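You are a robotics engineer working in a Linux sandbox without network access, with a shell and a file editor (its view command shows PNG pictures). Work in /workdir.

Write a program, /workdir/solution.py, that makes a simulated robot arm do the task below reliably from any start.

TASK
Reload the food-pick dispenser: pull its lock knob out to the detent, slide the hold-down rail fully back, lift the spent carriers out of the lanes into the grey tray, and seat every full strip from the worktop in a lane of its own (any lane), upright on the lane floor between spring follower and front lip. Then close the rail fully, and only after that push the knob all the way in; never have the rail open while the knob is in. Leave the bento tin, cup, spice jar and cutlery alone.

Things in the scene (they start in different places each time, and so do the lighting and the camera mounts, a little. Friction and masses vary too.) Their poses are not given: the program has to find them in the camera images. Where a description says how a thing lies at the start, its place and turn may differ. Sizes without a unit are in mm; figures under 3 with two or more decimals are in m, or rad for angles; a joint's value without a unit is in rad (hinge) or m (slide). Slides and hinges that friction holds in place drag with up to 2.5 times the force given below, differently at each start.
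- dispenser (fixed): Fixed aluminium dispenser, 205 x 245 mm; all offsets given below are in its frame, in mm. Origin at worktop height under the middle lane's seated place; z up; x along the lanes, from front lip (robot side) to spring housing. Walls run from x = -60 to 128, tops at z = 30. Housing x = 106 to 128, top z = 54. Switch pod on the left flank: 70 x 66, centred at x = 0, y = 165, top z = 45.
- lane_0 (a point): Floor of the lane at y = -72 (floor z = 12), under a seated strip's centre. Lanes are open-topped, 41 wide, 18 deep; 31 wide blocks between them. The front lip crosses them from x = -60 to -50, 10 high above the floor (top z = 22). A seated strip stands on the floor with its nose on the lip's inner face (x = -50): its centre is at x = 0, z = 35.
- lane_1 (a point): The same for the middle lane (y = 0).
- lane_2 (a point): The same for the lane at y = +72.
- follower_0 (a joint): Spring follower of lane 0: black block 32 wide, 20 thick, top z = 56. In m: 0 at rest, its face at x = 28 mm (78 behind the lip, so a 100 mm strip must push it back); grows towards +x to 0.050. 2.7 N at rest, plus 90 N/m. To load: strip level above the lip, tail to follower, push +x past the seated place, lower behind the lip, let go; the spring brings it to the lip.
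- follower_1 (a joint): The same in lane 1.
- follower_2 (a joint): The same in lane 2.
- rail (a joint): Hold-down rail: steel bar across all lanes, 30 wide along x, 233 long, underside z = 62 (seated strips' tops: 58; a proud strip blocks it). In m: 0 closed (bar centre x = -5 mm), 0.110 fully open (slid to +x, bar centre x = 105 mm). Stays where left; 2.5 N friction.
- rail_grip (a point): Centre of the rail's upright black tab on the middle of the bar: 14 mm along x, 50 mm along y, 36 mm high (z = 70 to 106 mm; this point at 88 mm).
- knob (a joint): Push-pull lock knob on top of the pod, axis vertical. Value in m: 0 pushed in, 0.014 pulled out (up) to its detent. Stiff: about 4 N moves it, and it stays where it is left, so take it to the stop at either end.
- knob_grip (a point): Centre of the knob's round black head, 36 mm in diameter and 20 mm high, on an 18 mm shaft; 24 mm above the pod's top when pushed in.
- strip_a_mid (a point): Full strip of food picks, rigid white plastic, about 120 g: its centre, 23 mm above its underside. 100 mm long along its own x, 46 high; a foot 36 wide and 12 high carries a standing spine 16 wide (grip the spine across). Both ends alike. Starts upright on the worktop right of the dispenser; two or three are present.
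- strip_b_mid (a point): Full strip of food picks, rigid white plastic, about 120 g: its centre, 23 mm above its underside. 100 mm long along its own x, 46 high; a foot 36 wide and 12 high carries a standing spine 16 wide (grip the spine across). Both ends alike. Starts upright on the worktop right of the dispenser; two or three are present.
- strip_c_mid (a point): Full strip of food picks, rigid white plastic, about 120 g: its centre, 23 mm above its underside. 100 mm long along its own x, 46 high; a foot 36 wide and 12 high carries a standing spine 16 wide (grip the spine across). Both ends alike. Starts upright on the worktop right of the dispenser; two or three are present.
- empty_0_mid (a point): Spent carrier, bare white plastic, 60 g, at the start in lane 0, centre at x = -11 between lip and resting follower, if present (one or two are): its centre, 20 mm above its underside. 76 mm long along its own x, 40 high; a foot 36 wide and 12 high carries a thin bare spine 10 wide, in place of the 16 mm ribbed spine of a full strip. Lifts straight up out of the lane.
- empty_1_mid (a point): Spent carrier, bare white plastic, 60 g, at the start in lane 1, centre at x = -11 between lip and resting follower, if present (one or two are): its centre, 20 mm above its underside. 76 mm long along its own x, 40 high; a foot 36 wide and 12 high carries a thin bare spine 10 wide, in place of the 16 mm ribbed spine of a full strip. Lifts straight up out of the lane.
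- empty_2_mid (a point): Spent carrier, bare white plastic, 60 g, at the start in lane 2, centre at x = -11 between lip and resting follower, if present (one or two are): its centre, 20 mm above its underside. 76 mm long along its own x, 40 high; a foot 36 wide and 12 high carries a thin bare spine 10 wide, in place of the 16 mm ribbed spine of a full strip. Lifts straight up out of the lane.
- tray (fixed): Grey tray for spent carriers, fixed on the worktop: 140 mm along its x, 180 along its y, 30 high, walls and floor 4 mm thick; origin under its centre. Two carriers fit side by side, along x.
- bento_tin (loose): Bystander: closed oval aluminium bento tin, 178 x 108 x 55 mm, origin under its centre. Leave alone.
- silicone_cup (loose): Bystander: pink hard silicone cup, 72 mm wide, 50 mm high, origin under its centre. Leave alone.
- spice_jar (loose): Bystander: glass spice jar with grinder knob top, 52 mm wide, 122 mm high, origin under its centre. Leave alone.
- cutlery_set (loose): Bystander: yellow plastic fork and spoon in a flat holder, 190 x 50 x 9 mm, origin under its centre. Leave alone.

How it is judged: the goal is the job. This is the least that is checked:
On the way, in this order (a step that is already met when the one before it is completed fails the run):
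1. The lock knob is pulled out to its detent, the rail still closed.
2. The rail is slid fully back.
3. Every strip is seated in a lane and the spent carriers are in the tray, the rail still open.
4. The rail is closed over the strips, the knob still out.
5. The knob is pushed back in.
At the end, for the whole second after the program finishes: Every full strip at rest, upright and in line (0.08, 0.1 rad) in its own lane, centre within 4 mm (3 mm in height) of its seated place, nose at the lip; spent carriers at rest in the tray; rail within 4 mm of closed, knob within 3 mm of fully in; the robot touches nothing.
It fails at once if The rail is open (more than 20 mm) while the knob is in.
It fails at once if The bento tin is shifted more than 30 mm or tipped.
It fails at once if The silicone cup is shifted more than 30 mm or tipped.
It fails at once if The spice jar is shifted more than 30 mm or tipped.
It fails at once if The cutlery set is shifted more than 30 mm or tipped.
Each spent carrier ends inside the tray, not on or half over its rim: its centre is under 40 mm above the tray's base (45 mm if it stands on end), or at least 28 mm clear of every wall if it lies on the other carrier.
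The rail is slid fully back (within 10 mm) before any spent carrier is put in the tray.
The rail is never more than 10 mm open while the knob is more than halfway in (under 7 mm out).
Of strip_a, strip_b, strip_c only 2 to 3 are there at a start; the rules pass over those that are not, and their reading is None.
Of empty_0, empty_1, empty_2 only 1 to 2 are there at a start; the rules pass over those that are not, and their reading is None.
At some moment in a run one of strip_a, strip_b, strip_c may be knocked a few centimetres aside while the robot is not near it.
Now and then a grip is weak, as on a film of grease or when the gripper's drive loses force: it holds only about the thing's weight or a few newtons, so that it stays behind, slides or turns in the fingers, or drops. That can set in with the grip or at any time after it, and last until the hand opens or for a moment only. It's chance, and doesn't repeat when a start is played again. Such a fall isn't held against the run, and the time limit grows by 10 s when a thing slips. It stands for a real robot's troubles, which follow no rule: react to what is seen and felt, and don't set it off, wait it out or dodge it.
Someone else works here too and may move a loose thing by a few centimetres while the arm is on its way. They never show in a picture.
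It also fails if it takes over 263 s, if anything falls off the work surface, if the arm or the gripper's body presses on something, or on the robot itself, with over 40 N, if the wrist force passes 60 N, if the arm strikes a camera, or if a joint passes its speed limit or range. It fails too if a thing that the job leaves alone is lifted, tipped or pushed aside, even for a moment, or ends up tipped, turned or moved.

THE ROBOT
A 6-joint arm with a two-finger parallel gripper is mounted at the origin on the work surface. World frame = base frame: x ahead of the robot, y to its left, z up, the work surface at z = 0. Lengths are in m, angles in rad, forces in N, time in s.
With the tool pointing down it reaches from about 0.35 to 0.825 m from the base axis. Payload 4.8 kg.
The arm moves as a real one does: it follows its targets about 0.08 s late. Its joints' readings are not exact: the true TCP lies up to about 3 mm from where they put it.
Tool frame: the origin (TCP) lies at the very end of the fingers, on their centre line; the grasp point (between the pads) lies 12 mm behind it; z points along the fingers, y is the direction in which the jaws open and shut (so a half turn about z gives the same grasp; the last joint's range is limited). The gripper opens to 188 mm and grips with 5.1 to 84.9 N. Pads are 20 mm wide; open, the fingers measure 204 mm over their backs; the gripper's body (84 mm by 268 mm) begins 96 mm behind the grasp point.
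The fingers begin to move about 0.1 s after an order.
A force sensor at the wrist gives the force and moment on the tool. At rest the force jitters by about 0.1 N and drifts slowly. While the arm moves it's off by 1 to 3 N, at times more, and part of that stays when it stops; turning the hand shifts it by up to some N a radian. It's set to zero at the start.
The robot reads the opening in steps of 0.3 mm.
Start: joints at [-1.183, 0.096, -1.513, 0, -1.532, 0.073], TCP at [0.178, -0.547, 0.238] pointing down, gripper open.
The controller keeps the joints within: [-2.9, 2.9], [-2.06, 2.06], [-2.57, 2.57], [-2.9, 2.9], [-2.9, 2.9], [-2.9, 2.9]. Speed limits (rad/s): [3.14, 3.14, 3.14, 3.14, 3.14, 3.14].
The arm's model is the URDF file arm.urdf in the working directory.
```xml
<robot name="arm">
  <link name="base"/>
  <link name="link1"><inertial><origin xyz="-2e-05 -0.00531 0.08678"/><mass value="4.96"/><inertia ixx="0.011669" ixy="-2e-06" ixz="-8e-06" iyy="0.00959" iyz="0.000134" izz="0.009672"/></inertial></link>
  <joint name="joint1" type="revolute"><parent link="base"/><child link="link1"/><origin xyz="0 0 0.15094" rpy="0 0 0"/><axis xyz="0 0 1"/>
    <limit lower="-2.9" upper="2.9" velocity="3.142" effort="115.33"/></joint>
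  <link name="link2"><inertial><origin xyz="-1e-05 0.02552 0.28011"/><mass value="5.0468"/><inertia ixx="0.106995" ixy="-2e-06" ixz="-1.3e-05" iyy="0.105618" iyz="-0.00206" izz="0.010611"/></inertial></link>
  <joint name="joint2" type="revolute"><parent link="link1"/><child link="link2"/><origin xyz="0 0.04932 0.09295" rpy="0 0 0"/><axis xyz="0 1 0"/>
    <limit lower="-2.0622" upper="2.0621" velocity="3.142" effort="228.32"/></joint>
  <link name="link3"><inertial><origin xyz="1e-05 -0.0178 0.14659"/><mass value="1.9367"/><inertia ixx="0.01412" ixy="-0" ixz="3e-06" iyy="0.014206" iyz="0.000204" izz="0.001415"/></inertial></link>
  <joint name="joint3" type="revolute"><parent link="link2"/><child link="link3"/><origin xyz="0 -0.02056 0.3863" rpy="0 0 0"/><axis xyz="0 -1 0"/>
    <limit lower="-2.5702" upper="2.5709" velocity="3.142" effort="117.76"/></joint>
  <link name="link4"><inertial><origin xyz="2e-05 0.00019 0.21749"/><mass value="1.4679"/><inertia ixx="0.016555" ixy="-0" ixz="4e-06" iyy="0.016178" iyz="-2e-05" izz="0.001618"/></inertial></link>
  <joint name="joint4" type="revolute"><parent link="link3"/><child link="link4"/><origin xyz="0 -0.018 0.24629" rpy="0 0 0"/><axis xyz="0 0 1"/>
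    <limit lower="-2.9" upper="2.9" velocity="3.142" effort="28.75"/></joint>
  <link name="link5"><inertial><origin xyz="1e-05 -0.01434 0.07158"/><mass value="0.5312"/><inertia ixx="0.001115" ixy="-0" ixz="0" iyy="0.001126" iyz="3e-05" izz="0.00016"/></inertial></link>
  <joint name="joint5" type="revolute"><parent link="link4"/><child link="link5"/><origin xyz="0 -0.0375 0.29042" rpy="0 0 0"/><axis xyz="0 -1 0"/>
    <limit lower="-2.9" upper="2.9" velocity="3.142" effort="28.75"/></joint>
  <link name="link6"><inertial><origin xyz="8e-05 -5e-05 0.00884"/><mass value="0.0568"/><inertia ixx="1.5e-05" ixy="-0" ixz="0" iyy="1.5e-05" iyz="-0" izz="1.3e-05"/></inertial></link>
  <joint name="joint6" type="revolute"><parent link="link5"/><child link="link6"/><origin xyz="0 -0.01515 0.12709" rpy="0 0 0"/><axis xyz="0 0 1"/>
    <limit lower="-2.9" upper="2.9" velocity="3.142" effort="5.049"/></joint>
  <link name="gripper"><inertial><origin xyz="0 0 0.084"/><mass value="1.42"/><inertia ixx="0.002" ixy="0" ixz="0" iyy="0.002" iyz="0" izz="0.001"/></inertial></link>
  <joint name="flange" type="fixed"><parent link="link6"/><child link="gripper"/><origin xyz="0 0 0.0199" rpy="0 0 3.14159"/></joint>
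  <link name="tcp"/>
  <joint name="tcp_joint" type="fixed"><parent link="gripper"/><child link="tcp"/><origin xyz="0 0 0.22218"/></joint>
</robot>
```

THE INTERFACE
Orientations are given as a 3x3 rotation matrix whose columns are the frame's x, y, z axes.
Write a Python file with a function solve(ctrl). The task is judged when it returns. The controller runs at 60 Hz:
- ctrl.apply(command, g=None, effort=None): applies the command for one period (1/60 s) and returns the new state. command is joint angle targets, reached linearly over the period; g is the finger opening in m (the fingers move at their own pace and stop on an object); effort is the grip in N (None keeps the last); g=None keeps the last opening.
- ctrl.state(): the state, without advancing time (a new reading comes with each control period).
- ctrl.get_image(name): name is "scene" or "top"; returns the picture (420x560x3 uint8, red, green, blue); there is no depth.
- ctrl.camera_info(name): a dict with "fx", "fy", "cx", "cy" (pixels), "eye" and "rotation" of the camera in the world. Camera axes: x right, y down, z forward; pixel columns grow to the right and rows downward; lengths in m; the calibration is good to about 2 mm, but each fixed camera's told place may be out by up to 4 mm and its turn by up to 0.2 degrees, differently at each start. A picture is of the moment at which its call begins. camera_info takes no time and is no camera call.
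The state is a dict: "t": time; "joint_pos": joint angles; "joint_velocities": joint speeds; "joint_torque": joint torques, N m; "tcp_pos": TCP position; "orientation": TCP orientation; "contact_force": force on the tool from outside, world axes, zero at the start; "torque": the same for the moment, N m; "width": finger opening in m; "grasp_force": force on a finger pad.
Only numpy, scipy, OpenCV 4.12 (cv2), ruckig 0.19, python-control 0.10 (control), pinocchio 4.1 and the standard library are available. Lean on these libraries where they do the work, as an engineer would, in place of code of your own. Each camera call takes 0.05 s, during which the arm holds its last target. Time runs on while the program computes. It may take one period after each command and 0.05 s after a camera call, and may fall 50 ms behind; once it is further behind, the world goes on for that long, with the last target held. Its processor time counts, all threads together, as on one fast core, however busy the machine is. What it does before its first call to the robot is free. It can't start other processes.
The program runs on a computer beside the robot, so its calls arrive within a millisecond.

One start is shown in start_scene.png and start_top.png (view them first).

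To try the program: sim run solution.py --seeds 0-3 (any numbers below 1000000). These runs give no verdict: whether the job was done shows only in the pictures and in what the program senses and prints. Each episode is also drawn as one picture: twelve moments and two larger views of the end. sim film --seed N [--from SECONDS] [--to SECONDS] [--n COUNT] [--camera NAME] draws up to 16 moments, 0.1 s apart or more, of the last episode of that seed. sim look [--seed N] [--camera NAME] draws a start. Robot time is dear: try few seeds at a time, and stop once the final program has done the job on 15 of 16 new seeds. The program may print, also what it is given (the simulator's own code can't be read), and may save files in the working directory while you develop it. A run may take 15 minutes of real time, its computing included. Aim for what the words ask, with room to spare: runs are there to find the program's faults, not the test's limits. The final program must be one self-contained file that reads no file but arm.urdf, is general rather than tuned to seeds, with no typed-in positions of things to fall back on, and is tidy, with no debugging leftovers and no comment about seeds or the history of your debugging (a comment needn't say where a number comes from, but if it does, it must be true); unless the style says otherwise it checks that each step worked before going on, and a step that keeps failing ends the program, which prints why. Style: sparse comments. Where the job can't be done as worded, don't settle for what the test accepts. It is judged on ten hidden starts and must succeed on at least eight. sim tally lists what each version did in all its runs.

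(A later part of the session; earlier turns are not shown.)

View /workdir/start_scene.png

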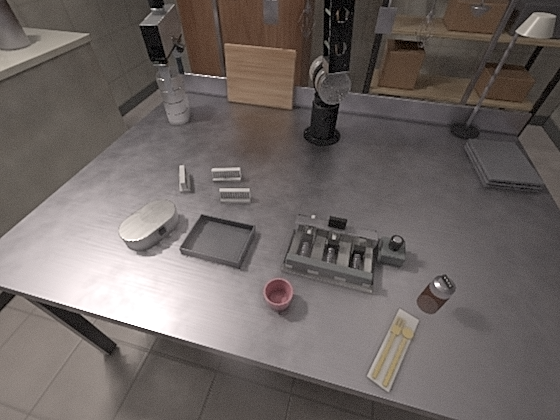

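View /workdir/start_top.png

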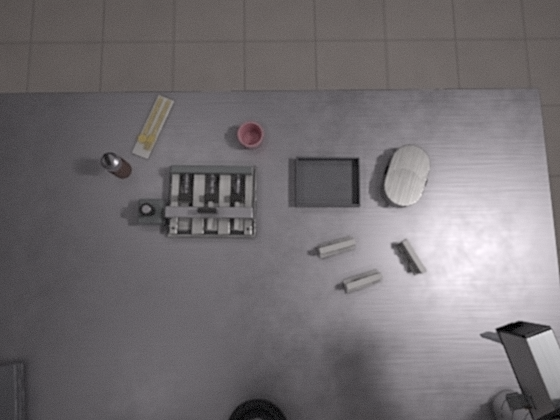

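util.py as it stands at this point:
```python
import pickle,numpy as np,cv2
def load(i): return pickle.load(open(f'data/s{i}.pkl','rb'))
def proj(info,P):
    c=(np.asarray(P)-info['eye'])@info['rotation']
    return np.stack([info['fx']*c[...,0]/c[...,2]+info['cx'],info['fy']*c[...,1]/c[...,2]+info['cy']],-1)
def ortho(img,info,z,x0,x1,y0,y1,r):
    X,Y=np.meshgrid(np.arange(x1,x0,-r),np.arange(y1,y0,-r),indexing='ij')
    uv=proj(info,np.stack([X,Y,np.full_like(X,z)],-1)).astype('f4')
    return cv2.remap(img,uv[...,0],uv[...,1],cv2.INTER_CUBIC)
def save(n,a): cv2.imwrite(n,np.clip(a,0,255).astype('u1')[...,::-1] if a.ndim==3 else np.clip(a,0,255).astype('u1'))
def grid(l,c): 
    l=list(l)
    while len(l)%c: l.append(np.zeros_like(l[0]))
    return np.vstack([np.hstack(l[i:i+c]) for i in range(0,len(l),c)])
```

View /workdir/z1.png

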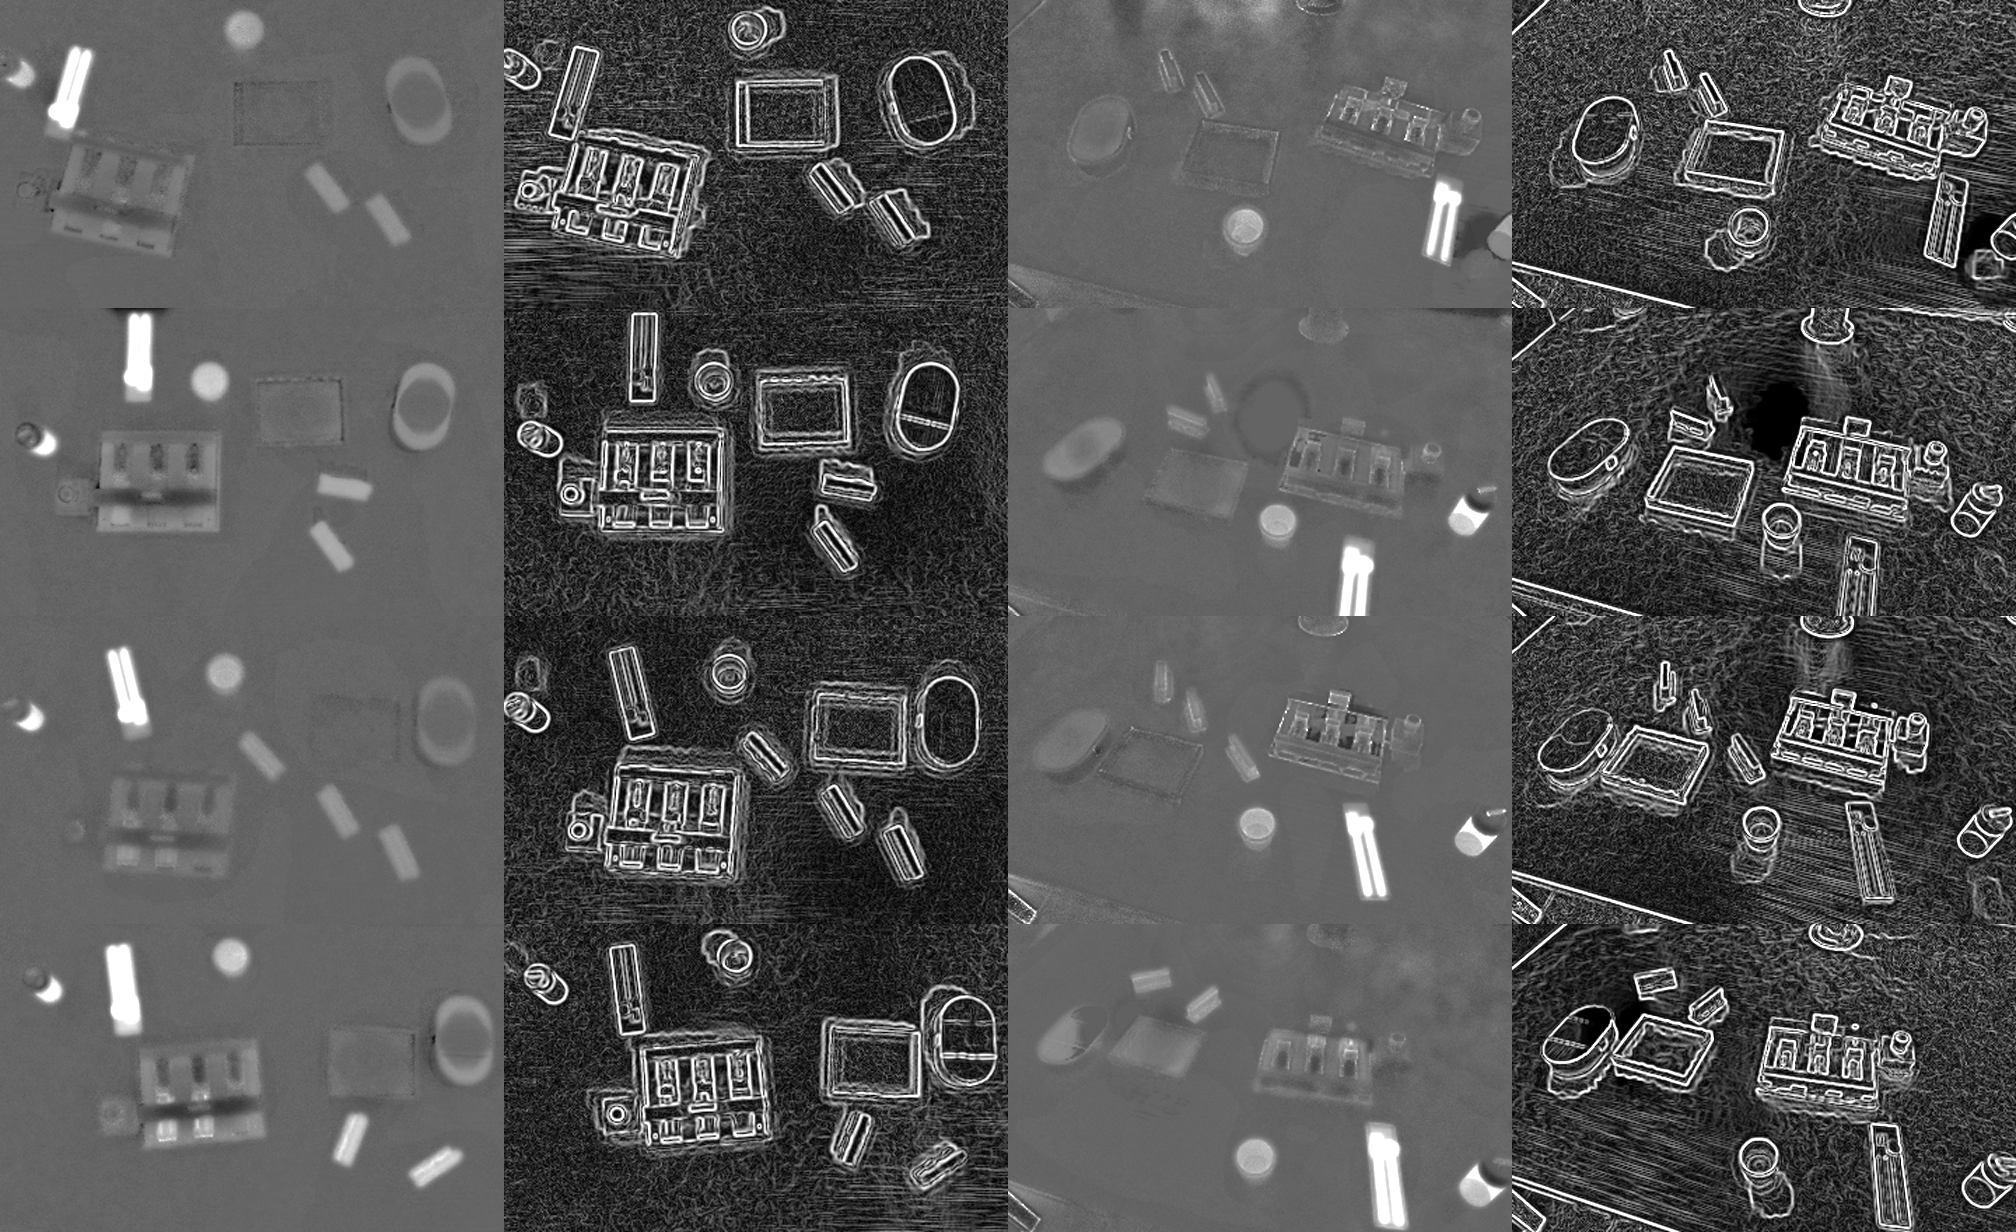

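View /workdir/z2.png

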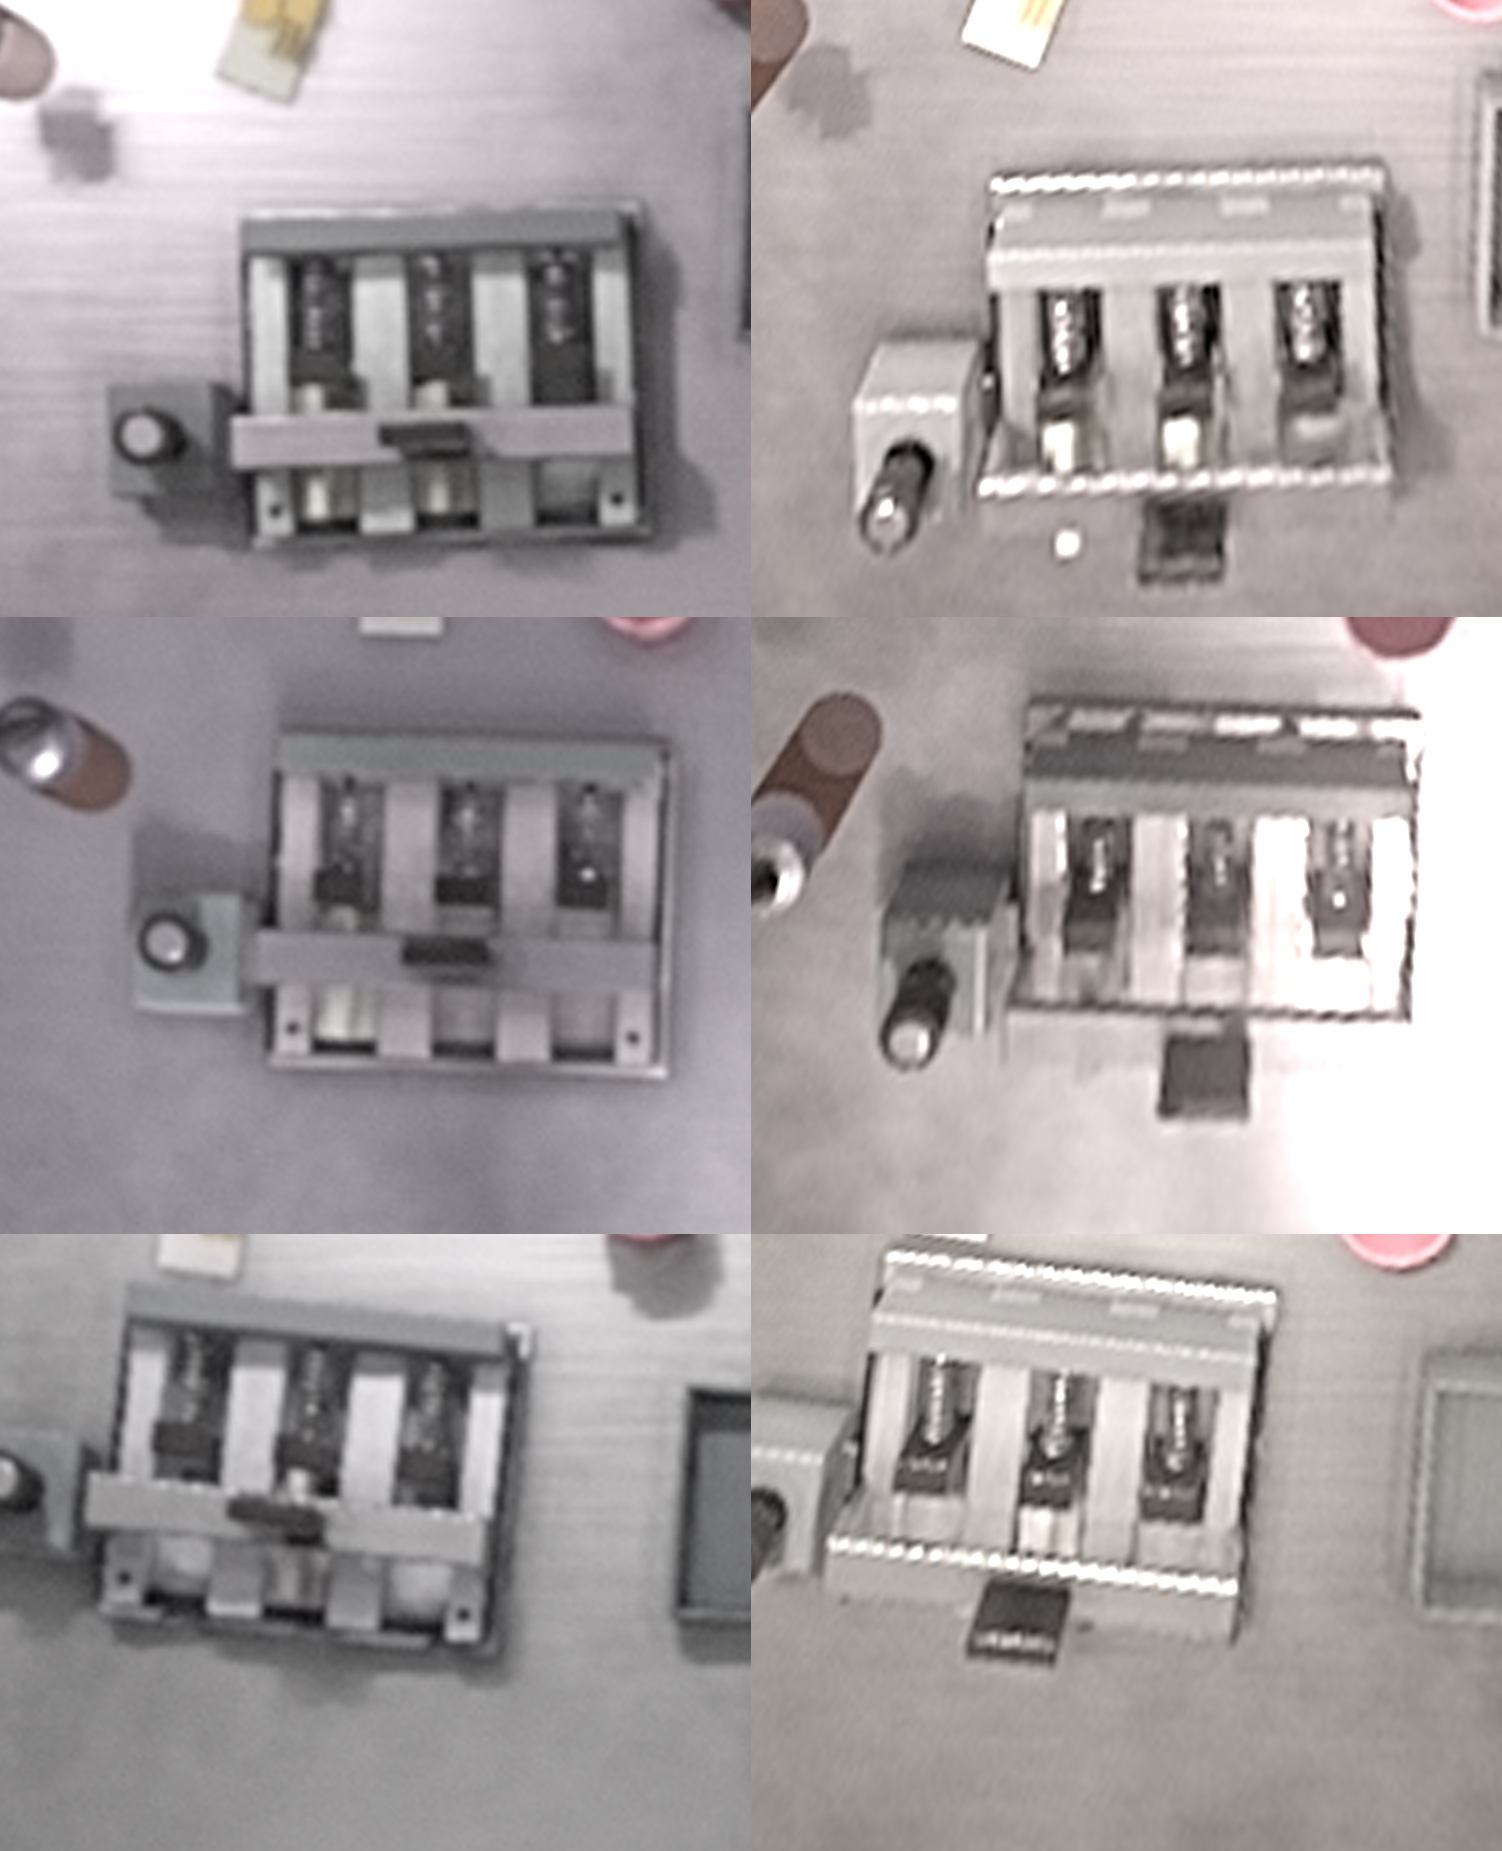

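```bash
cd /workdir; cat > p_head.py <<'E'
"""Reloads the food-pick dispenser. Box models fitted in both cameras give the poses; touch refines them."""
from collections import deque, namedtuple
from itertools import product

import cv2
import numpy as np
import pinocchio as pin
from scipy.spatial.transform import Rotation

cv2.setNumThreads(1)
MM = 1e-3
X, Y, Z = np.eye(3)
LANES = np.array([-72, 0, 72]) * MM
RAIL_TRAVEL = 110 * MM


class Failure(Exception):
    pass


def mm(*values):
    return np.array(values, float) * MM


def turn(axis, angle):
    return Rotation.from_rotvec(axis * angle).as_matrix()


def nearest_half_turn(angle, reference):
    return reference + (angle - reference + np.pi / 2) % np.pi - np.pi / 2


class Pose(namedtuple("Pose", "p R")):
    @property
    def yaw(self):
        return np.arctan2(self.R[1, 0], self.R[0, 0])

    def world(self, points):
        return points @ self.R.T + self.p

    def local(self, points):
        return (points - self.p) @ self.R


E
cat > p_vis.py <<'E'
# ---------------------------------------------------------------- models

def box(x0, x1, y, width, z0, z1):
    return mm((x0, y - width / 2, z0), (x1, y + width / 2, z1))


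class Shape:
    """A union of boxes, with points sampled along their edges."""

    def __init__(self, boxes, spacing):
        self.boxes = np.array(boxes)
        self.corners = np.array([c for b in self.boxes for c in product(*b.T)])
        samples = []
        for b, axis, i, j in product(self.boxes, range(3), (0, 1), (0, 1)):
            a, u, v = np.roll(np.eye(3), -axis, 0)
            length = (b[1] - b[0]) @ a
            count = round(length / spacing)
            start = a * b[0] + u * b[i] + v * b[j]
            outward = u * (2 * i - 1) + v * (2 * j - 1)
            samples += [(start + a * length * (k + 0.5) / count, a, outward) for k in range(count)]
        self.points, self.along, self.outward = np.array(samples).transpose(1, 0, 2)

    def crossings(self, points, eye):
        """For each sight line: whether it meets the shape before the point, and whether at all."""
        t = (self.boxes[None] - points[:, None, None]) / (eye - points + 1e-9)[:, None, None]
        enter, leave = t.min(2).max(2), t.max(2).min(2)
        return ((enter < leave) & (leave > 0)).any(1), (enter < leave).any(1)


class Part(Shape):
    """A strip or carrier; the origin is at its centre."""

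    def __init__(self, name, length, height, spine):
        x, z = length / 2, height / 2
        super().__init__([box(-x, x, 0, 36, -z, 12 - z), box(-x, x, 0, spine, 12 - z, z)], 8 * MM)
        self.name = name
        self.length, self.height, self.spine = mm(length, height, spine)
        self.side_roll = np.pi / 2 + np.arctan2(18 - spine / 2, height - 12)


def dispenser_shape(rail):
    x = rail / MM - 5
    boxes = [box(106, 128, 0, 225, 30, 54), box(-35, 35, 165, 66, 0, 45),
             box(x - 15, x + 15, 0, 233, 62, 70), box(x - 7, x + 7, 0, 50, 70, 106)]
    boxes += [box(-60, 128, y, width, 12, 30) for y, width in ((-102.5, 20), (-36, 31), (36, 31), (102.5, 20))]
    for y in LANES / MM:
        boxes += [box(-60, -50, y, 41, 12, 22), box(28, 48, y, 32, 12, 56)]
    return Shape(boxes, 10 * MM)


STRIP = Part("strip", 100, 46, 16)
CARRIER = Part("carrier", 76, 40, 10)
DISPENSER_CLOSED = dispenser_shape(0)
DISPENSER_OPEN = dispenser_shape(RAIL_TRAVEL)
TRAY = Shape([box(-70, 70, -88, 4, 0, 30), box(-70, 70, 88, 4, 0, 30),
              box(-70, -66, 0, 180, 0, 30), box(66, 70, 0, 180, 0, 30), box(-66, 66, 0, 172, 0, 4)], 10 * MM)


# ---------------------------------------------------------------- vision

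CELL = 3 * MM
GRID = np.stack(np.meshgrid(np.arange(0.21, 0.9, CELL), np.arange(-0.63, 0.51, CELL), indexing="ij"), -1)


def blur(image, sigma):
    return cv2.GaussianBlur(image, (0, 0), sigma)


def gradient(image):
    return np.dstack([cv2.Scharr(image, -1, 1, 0), cv2.Scharr(image, -1, 0, 1)]) / 32


def doubled(vectors):
    """Unit vectors at twice the angle, so that an edge's polarity drops out."""
    x, y = vectors[..., 0], vectors[..., 1]
    return np.stack([x * x - y * y, 2 * x * y], -1) / (x * x + y * y + 1e-14)[..., None]


def edge_field(image):
    slope = gradient(image)
    size = np.hypot(slope[..., 0], slope[..., 1])
    return doubled(slope) * (size / (blur(size, 2) + 0.02))[..., None]


def sample(image, pixels):
    return cv2.remap(image, pixels.astype(np.float32), None, cv2.INTER_LINEAR, borderMode=cv2.BORDER_REPLICATE)


class View:
    """One camera's picture. `tint` is yellowness: it ignores shadows and sets the plastic off from the steel."""

    def __init__(self, info, frames, shift):
        self.camera = Pose(np.asarray(info["eye"]) + shift, np.asarray(info["rotation"]))
        self.focal, self.centre = np.array([info["fx"], info["fy"]]), np.array([info["cx"], info["cy"]])
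        self.rgb = np.mean(frames, 0, dtype=np.float32)
        log = np.log(self.rgb + 4)
        self.light = log @ np.float32([0.3, 0.5, 0.2])
        self.tint = blur(log @ np.float32([0.3, 0.7, -1]), 0.7)
        tint_slope = gradient(self.tint)
        tint_slope /= blur(np.hypot(tint_slope[..., 0], tint_slope[..., 1]), 3)[..., None] + 0.004
        self.sharp = np.dstack([edge_field(self.light), tint_slope])
        self.soft = blur(self.sharp, 1.2)

    def project(self, points):
        c = self.camera.local(points)
        return c[..., :2] / c[..., 2:] * self.focal + self.centre

    def plan(self, image, z):
        """The image resampled on the level plane at height z."""
        return sample(image, self.project(np.dstack([GRID, np.full(GRID.shape[:2], z)])))


def scorer(views, shape, pose, tinted, cover=None):
    """Returns a function that rates poses near `pose` by how well the shape's visible edges show."""
    seen = []
    for view in views:
        skin = shape.points + 0.2 * MM * shape.outward
        hidden, inner = shape.crossings(skin, pose.local(view.camera.p))
        shown = ~hidden
        if cover:
            shown &= ~DISPENSER_OPEN.crossings(cover.local(pose.world(skin)), cover.local(view.camera.p))[0]
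        if shown.any():
            weight = 2 / (shown.sum() + (~hidden).sum())
            outline = ~inner[shown] * 2 / ((~inner[shown]).sum() + (~inner).sum())
            seen.append((view, shown, weight, outline))

    def score(p, R, sharp=True):
        total = np.zeros(len(p))
        for view, shown, weight, outline in seen:
            def pixels(offset):
                return view.project((shape.points[shown] + offset) @ R.transpose(0, 2, 1) + p[:, None])
            at = pixels(0)
            normal = (pixels(MM * shape.along[shown]) - at)[..., ::-1] * (1, -1)
            field = sample(view.sharp if sharp else view.soft, at)
            total += weight * np.einsum("nmi,nmi->n", field[..., :2], doubled(normal))
            if tinted:
                side = np.sign(np.einsum("nmi,nmi->nm", pixels(MM * shape.outward[shown]) - at, normal))
                size = np.hypot(normal[..., 0], normal[..., 1]) + 1e-9
                total -= (np.einsum("nmi,nmi->nm", field[..., 2:], normal) * side / size) @ outline
        return total / len(views)
    return score


def fit(views, shape, pose, spread, tinted=False, cover=None, rounds=8, count=80):
    """Cross-entropy search; `spread` is along, then about, the level axes of the pose. Returns (score, pose)."""
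    rng = np.random.default_rng(0)
    spread = np.array(spread, float)
    axes = turn(Z, pose.yaw)
    for k in range(rounds):
        if k % 3 == 0:
            score = scorer(views, shape, pose, tinted, cover)
        steps = rng.normal(size=(count, 6)) * spread
        rotations = Rotation.from_rotvec(steps[:, 3:] @ axes.T).as_matrix() @ pose.R
        scores = score(pose.p + steps[:, :3] @ axes.T, rotations, sharp=k >= 2)
        elite = steps[np.argsort(-scores)[:count // 8]]
        mean = elite.mean(0)
        pose = Pose(pose.p + axes @ mean[:3], turn(axes @ mean[3:], 1) @ pose.R)
        spread = 0.3 * spread + 0.7 * elite.std(0)
    return scorer(views, shape, pose, tinted, cover)(pose.p[None], pose.R[None])[0], pose


def level(shift, angle):
    return shift, shift, 0, 0, 0, angle


def find_fixture(views, shape, heights, yaws):
    """Searches the whole worktop for the shape's level edges at the given heights, then fits it."""
    top = views[0]
    spectra = {z: np.fft.rfft2(blur(edge_field(top.plan(top.light, z)), 1), axes=(0, 1)) for z in heights}
    size = GRID.shape[:2]
    exposed = ~shape.crossings(shape.points + 0.2 * MM * Z, 10 * Z)[0] & (shape.along[:, 2] == 0)
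    guesses = []
    for yaw in yaws:
        R, spectrum = turn(Z, yaw), 0
        for z in heights:
            chosen = exposed & np.isclose(shape.points[:, 2], z)
            cells = np.round(shape.points[chosen] @ R.T / CELL).astype(int)
            template = np.zeros(size + (2,), np.float32)
            np.add.at(template, (cells[:, 0], cells[:, 1]), doubled(shape.along[chosen] @ R.T * (1, -1, 0)))
            spectrum += (spectra[z] * np.fft.rfft2(template, axes=(0, 1)).conj()).sum(2)
        response = np.fft.irfft2(spectrum, size)
        guesses.append((response.max(), Pose(np.append(GRID.reshape(-1, 2)[response.argmax()], 0), R)))
    guesses.sort(key=lambda guess: -guess[0])
    return max((fit(views, shape, pose, level(3 * MM, 0.02)) for _, pose in guesses[:3]), key=lambda f: f[0])


def tinted_bars(plan, limit):
    """Poses of the part-sized bars in a plan image that stand out on all four sides."""
    plan, grid = cv2.resize(plan, None, fx=0.5, fy=0.5, interpolation=cv2.INTER_AREA), GRID[::2, ::2] + CELL / 2
    span = np.arange(-13, 14) * 2 * CELL
    x, y = np.meshgrid(span, span, indexing="ij")
    yaws = np.arange(0, np.pi, np.pi / 16)
    responses = []
    for yaw in yaws:
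        u, v = x * np.cos(yaw) + y * np.sin(yaw), y * np.cos(yaw) - x * np.sin(yaw)
        means = []
        for u0, v0, du, dv in mm((-20, 0, 20, 14), (20, 0, 20, 14), (0, -32, 45, 7), (0, 32, 45, 7),
                                 (-62, 0, 7, 16), (62, 0, 7, 16)):
            patch = np.float32((abs(u - u0) <= du) & (abs(v - v0) <= dv))
            means.append(cv2.filter2D(plan, -1, patch / patch.sum()))
        responses.append(np.min(means[:2], 0) - (np.max(means[2:4], 0) + np.mean(means[4:], 0)) / 2)
    best, angle = np.max(responses, 0), yaws[np.argmax(responses, 0)]
    bars = []
    while len(bars) < limit and best.max() > 0.006:
        i, j = np.unravel_index(best.argmax(), best.shape)
        bars.append(Pose(np.append(grid[i, j], 0), turn(Z, angle[i, j])))
        cv2.circle(best, (int(j), int(i)), 6, 0, -1)
    return bars


def resting(part, place, roll, floor):
    R = place.R @ turn(X, roll)
    return Pose(np.append(place.p[:2], floor - (part.corners @ R[2]).min()), R)


E
cat p_head.py p_vis.py > vis.py
cat >> util.py <<'E'
def views_of(d,S,sh=None): return [S.View(d[n]['info'],d[n]['imgs'],np.zeros(3) if sh is None else sh[k]) for k,n in enumerate(('top','scene'))]
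def overlay(v,items,centre,half,k):
    c=v.project(centre); M=np.array([[k,0,(half-c[0])*k],[0,k,(half-c[1])*k]])
    im=np.clip(cv2.warpAffine(v.rgb,M,(int(2*half*k),)*2,flags=cv2.INTER_CUBIC)*1.25,0,255).astype('u1')
    for sh,po in items:
        hid,_=sh.crossings(sh.points+2e-4*sh.outward,po.local(v.camera.p))
        for u in (v.project(po.world(sh.points[~hid]))-c+half)*k: cv2.circle(im,(int(round(u[0])),int(round(u[1]))),1,(255,0,0),-1)
    return im
E
cat > t2.py <<'E'
from util import *
import vis as S,time
from vis import *
np.set_printoptions(precision=3,suppress=True,linewidth=160)
l=[]
for i in range(12):
    d=load(i);t=time.process_time();V=views_of(d,S);t1=time.process_time()
    s,D=find_fixture(V,DISPENSER_CLOSED,mm(30,54,70),np.arange(-.6,.61,.05))
    st,T=find_fixture(V,TRAY,mm(30),np.arange(-1.57,1.57,.06))
    f=[fit([v],DISPENSER_CLOSED,D,level(.003,.01)) for v in V]
    t2=time.process_time()
    print(i,'%.2f'%s,D.p,'%.3f'%D.yaw,[('%.2f'%a,(b.p-D.p)[:2]*1e3,'%.4f'%(b.yaw-D.yaw)) for a,b in f],'tray %.2f'%st,T.p,'%.2f'%T.yaw,'t %.2f %.2f'%(t1-t,t2-t1))
    V=views_of(d,S,[D.p-b.p for a,b in f])
    its=[(DISPENSER_CLOSED,D),(TRAY,T)]
    for b in tinted_bars(V[0].plan(V[0].tint,.023),8):
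        r=[fit(V,P,resting(P,b,ro*P.side_roll,0),level(.005,.08),True) for P in (STRIP,CARRIER) for ro in (0,1,-1)]
        if max(a for a,_ in r)>.6:print('    ',b.p[:2],np.array([a for a,_ in r]))
        if r[0][0]>1.2: its.append((STRIP,r[0][1]))
    print('t',time.process_time()-t2)
    if i in (1,4,8):
        for v in V: l+=[overlay(v,its,D.world(mm(30,30,30)),70,3.5),overlay(v,its,(its[2][1].p+T.p)/2,70,3.5)]
save('z1.png',grid(l,4))
E
OMP_NUM_THREADS=1 OPENBLAS_NUM_THREADS=1 python3 t2.py
```

View /workdir/z1.png

```text
0 0.72 [0.445 0.205 0.   ] -0.195 [('0.76', array([0.955, 1.157]), '-0.0013'), ('0.79', array([-1.635, -0.556]), '0.0058')] tray 0.62 [ 0.647 -0.128  0.   ] 0.02 t 0.06 1.09
     [0.644 0.32 ] [1.091 1.197 0.986 1.032 1.291 1.132]
     [0.728 0.302] [1.294 0.99  1.455 1.45  1.17  1.528]
     [0.68  0.314] [1.232 1.054 1.453 1.202 1.216 1.39 ]
     [0.716 0.41 ] [0.588 0.534 0.517 0.952 0.66  0.744]
     [ 0.818 -0.034] [0.368 0.426 0.496 0.421 0.667 0.566]
     [ 0.494 -0.208] [1.259 0.902 1.    0.774 0.722 0.752]
     [ 0.434 -0.328] [1.076 0.945 0.948 0.877 0.789 0.832]
t 1.0012516890000003
1 0.53 [0.489 0.17  0.   ] 0.185 [('0.78', array([0.228, 1.613]), '-0.0027'), ('0.71', array([ 7.59 , -2.477]), '0.0054')] tray 0.88 [ 0.697 -0.12   0.   ] 0.00 t 0.03 1.06
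     [0.716 0.2  ] [1.034 1.025 1.06  1.061 1.065 0.99 ]
     [0.794 0.17 ] [1.495 1.045 1.345 1.405 1.19  1.263]
     [0.758 0.182] [0.591 0.439 0.492 0.6   0.546 0.385]
     [0.692 0.392] [0.426 0.413 0.511 0.729 0.71  0.518]
     [ 0.374 -0.274] [1.376 1.088 1.065 0.956 0.903 0.927]
     [ 0.524 -0.22 ] [1.599 1.175 1.235 1.262 1.039 1.273]
t 0.9751124329999996
2 0.64 [0.498 0.213 0.   ] -0.171 [('0.75', array([1.999, 0.153]), '0.0092'), ('0.79', array([-3.548,  0.321]), '0.0049')] tray 0.86 [ 0.602 -0.106  0.   ] 0.06 t 0.03 1.06
     [0.74  0.152] [0.907 0.795 0.841 0.969 1.009 0.878]
     [0.818 0.122] [1.48  1.011 1.208 1.407 1.058 1.194]
     [0.776 0.14 ] [1.405 1.185 1.225 1.385 1.2   1.178]
     [ 0.836 -0.022] [0.411 0.455 0.488 0.41  0.595 0.643]
     [0.704 0.332] [0.532 0.49  0.479 0.625 0.825 0.725]
     [0.5   0.218] [0.728 0.378 0.436 0.776 0.279 0.363]
     [ 0.512 -0.334] [1.154 0.929 0.871 0.803 0.766 0.807]
t 0.9962589350000002
3 0.72 [0.463 0.135 0.   ] 0.042 [('0.78', array([-0.578, -0.871]), '-0.0028'), ('0.74', array([1.974, 0.789]), '-0.0070')] tray 0.80 [ 0.586 -0.133  0.   ] -0.03 t 0.03 1.08
     [0.722 0.23 ] [1.018 1.015 0.931 1.09  1.067 0.992]
     [0.8 0.2] [1.491 1.    1.237 1.58  1.124 1.246]
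     [0.758 0.218] [1.421 1.087 1.238 1.371 1.112 1.14 ]
     [ 0.374 -0.352] [1.182 0.916 1.173 0.807 0.739 0.875]
     [ 0.512 -0.34 ] [1.447 1.188 1.051 1.143 0.902 0.895]
     [ 0.362 -0.244] [1.173 1.025 1.019 0.869 0.798 0.747]
     [ 0.764 -0.034] [0.364 0.374 0.43  0.649 0.554 0.515]
t 0.9439843240000005
4 0.72 [0.513 0.121 0.   ] -0.029 [('0.76', array([ 2.064, -0.385]), '0.0022'), ('0.85', array([-2.826,  0.291]), '-0.0011')] tray 0.96 [ 0.68  -0.167  0.   ] 0.01 t 0.02 1.05
     [0.77  0.164] [0.646 0.604 0.615 0.778 0.633 0.707]
     [0.848 0.158] [0.775 0.644 0.564 0.899 0.727 0.608]
     [0.806 0.158] [1.096 1.037 1.222 1.114 1.098 1.058]
     [0.62  0.344] [0.255 0.292 0.527 0.692 0.494 0.569]
     [0.746 0.014] [0.327 0.494 0.507 0.376 0.613 0.558]
     [ 0.41 -0.22] [1.671 1.167 1.077 1.321 1.099 1.102]
     [ 0.524 -0.25 ] [1.693 1.077 1.231 1.3   1.065 1.249]
t 0.9731073030000008
5 0.81 [0.574 0.183 0.   ] -0.087 [('0.78', array([-0.067,  0.627]), '-0.0029'), ('0.85', array([-0.047, -0.531]), '0.0064')] tray 0.82 [ 0.676 -0.146  0.   ] 0.06 t 0.02 1.01
     [0.806 0.11 ] [0.872 0.827 0.83  0.998 0.853 0.815]
     [0.878 0.074] [0.904 0.885 0.958 1.036 0.969 0.951]
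     [0.842 0.092] [1.008 0.905 0.935 0.931 0.918 1.005]
     [ 0.812 -0.058] [0.569 0.626 0.617 0.634 0.652 0.663]
     [ 0.404 -0.16 ] [1.448 1.069 1.047 1.194 1.026 0.946]
     [ 0.416 -0.316] [1.505 1.118 1.172 1.225 0.754 1.118]
     [ 0.572 -0.292] [1.786 1.242 1.202 1.335 1.063 1.129]
t 0.954465463
6 0.78 [0.441 0.09  0.   ] -0.047 [('0.76', array([0.51 , 1.115]), '0.0011'), ('0.88', array([-0.678, -0.881]), '0.0009')] tray 0.77 [ 0.667 -0.272  0.   ] -0.04 t 0.03 1.03
     [0.698 0.17 ] [0.574 0.414 0.567 0.693 0.694 0.514]
     [0.776 0.2  ] [1.417 1.2   0.871 1.438 1.234 1.132]
     [0.734 0.182] [0.597 0.435 0.636 0.797 0.642 0.751]
     [0.668 0.368] [0.453 0.239 0.359 0.66  0.328 0.594]
     [ 0.608 -0.082] [1.691 0.974 0.935 1.217 1.026 1.022]
     [ 0.5   -0.238] [1.413 0.844 0.861 0.973 0.816 0.872]
     [ 0.422 -0.352] [1.516 1.042 1.002 1.145 0.925 1.047]
t 0.9553638549999999
7 0.71 [0.549 0.22  0.   ] -0.107 [('0.71', array([-1.293, -1.33 ]), '0.0005'), ('0.81', array([0.728, 0.822]), '-0.0048')] tray 0.76 [ 0.552 -0.094  0.   ] -0.08 t 0.02 1.09
     [0.752 0.278] [0.703 0.639 0.607 0.818 0.677 0.685]
     [0.836 0.266] [1.384 1.446 0.711 1.397 1.201 1.018]
     [0.788 0.272] [1.299 0.934 1.186 1.31  1.016 1.197]
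     [0.782 0.44 ] [0.633 0.54  0.455 0.724 0.596 0.561]
     [0.554 0.224] [0.601 0.368 0.457 0.513 0.56  0.514]
     [0.566 0.302] [0.507 0.455 0.241 0.364 0.63  0.336]
t 0.9611960770000003
8 0.72 [0.499 0.043 0.   ] 0.117 [('0.82', array([-3.296, -0.255]), '-0.0071'), ('0.86', array([2.802, 0.409]), '-0.0035')] tray 0.99 [ 0.604 -0.296  0.   ] -0.03 t 0.03 1.01
     [0.704 0.206] [0.758 0.915 0.675 0.916 1.083 0.941]
     [0.788 0.224] [1.342 1.475 1.104 1.399 1.364 1.257]
     [0.74  0.212] [1.254 1.438 1.16  1.169 1.291 1.192]
     [ 0.446 -0.25 ] [1.78  1.307 1.302 1.273 1.224 1.243]
     [ 0.398 -0.418] [1.803 1.482 1.397 1.348 1.185 1.124]
     [0.734 0.362] [0.634 0.681 0.464 0.777 0.77  0.778]
     [ 0.818 -0.004] [0.307 0.46  0.473 0.429 0.605 0.551]
t 0.9410832040000017
9 0.66 [0.492 0.156 0.   ] 0.100 [('0.82', array([1.376, 0.532]), '0.0089'), ('0.79', array([-4.798, -1.407]), '0.0115')] tray 0.85 [ 0.643 -0.171  0.   ] 0.08 t 0.02 0.99
     [0.758 0.242] [1.015 1.071 1.005 1.08  1.076 0.994]
     [0.836 0.218] [1.486 0.975 1.328 1.431 1.065 1.335]
     [0.794 0.23 ] [1.398 1.123 1.322 1.313 1.183 1.269]
     [0.722 0.386] [0.432 0.503 0.585 0.635 0.826 0.704]
     [0.746 0.008] [0.4   0.426 0.466 0.559 0.495 0.67 ]
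     [ 0.5   -0.136] [1.187 0.883 0.864 0.847 0.692 0.891]
     [ 0.458 -0.262] [1.122 0.883 0.954 0.803 0.658 0.737]
t 0.9340614780000003
10 0.67 [0.567 0.138 0.   ] -0.087 [('0.74', array([-2.471, -0.61 ]), '-0.0020'), ('0.78', array([1.778, 0.751]), '-0.0037')] tray 0.86 [ 0.552 -0.133  0.   ] -0.02 t 0.02 1.13
     [0.77 0.2 ] [1.123 1.287 0.938 1.094 1.142 1.108]
     [0.848 0.206] [0.853 0.939 0.808 0.928 1.132 0.939]
     [0.806 0.206] [1.315 1.479 1.049 1.274 1.256 1.122]
     [0.902 0.206] [0.518 0.428 0.395 0.675 0.615 0.742]
     [0.662 0.392] [0.654 0.404 0.515 1.071 0.853 0.771]
     [ 0.56  -0.316] [1.745 1.104 1.176 1.311 1.172 1.102]
     [ 0.38  -0.178] [1.242 0.912 0.886 1.11  0.91  1.035]
t 1.0181900939999977
11 0.62 [0.571 0.176 0.   ] -0.184 [('0.76', array([-0.879,  2.421]), '-0.0022'), ('0.83', array([ 3.579, -1.509]), '-0.0021')] tray 0.92 [ 0.603 -0.237  0.   ] 0.00 t 0.03 1.12
     [0.782 0.182] [0.54  0.45  0.638 0.861 0.605 0.713]
     [0.848 0.134] [1.481 1.028 1.282 1.474 1.234 1.304]
     [0.812 0.158] [1.259 1.152 1.116 1.173 1.151 1.209]
     [0.716 0.338] [0.604 0.418 0.538 0.867 0.798 0.818]
     [ 0.41 -0.1 ] [1.812 0.923 1.05  1.348 0.99  1.071]
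     [ 0.398 -0.244] [2.009 1.304 1.175 1.647 1.137 1.163]
     [ 0.47  -0.418] [1.559 0.962 1.136 1.098 1.022 1.143]
t 0.9699082560000001
```

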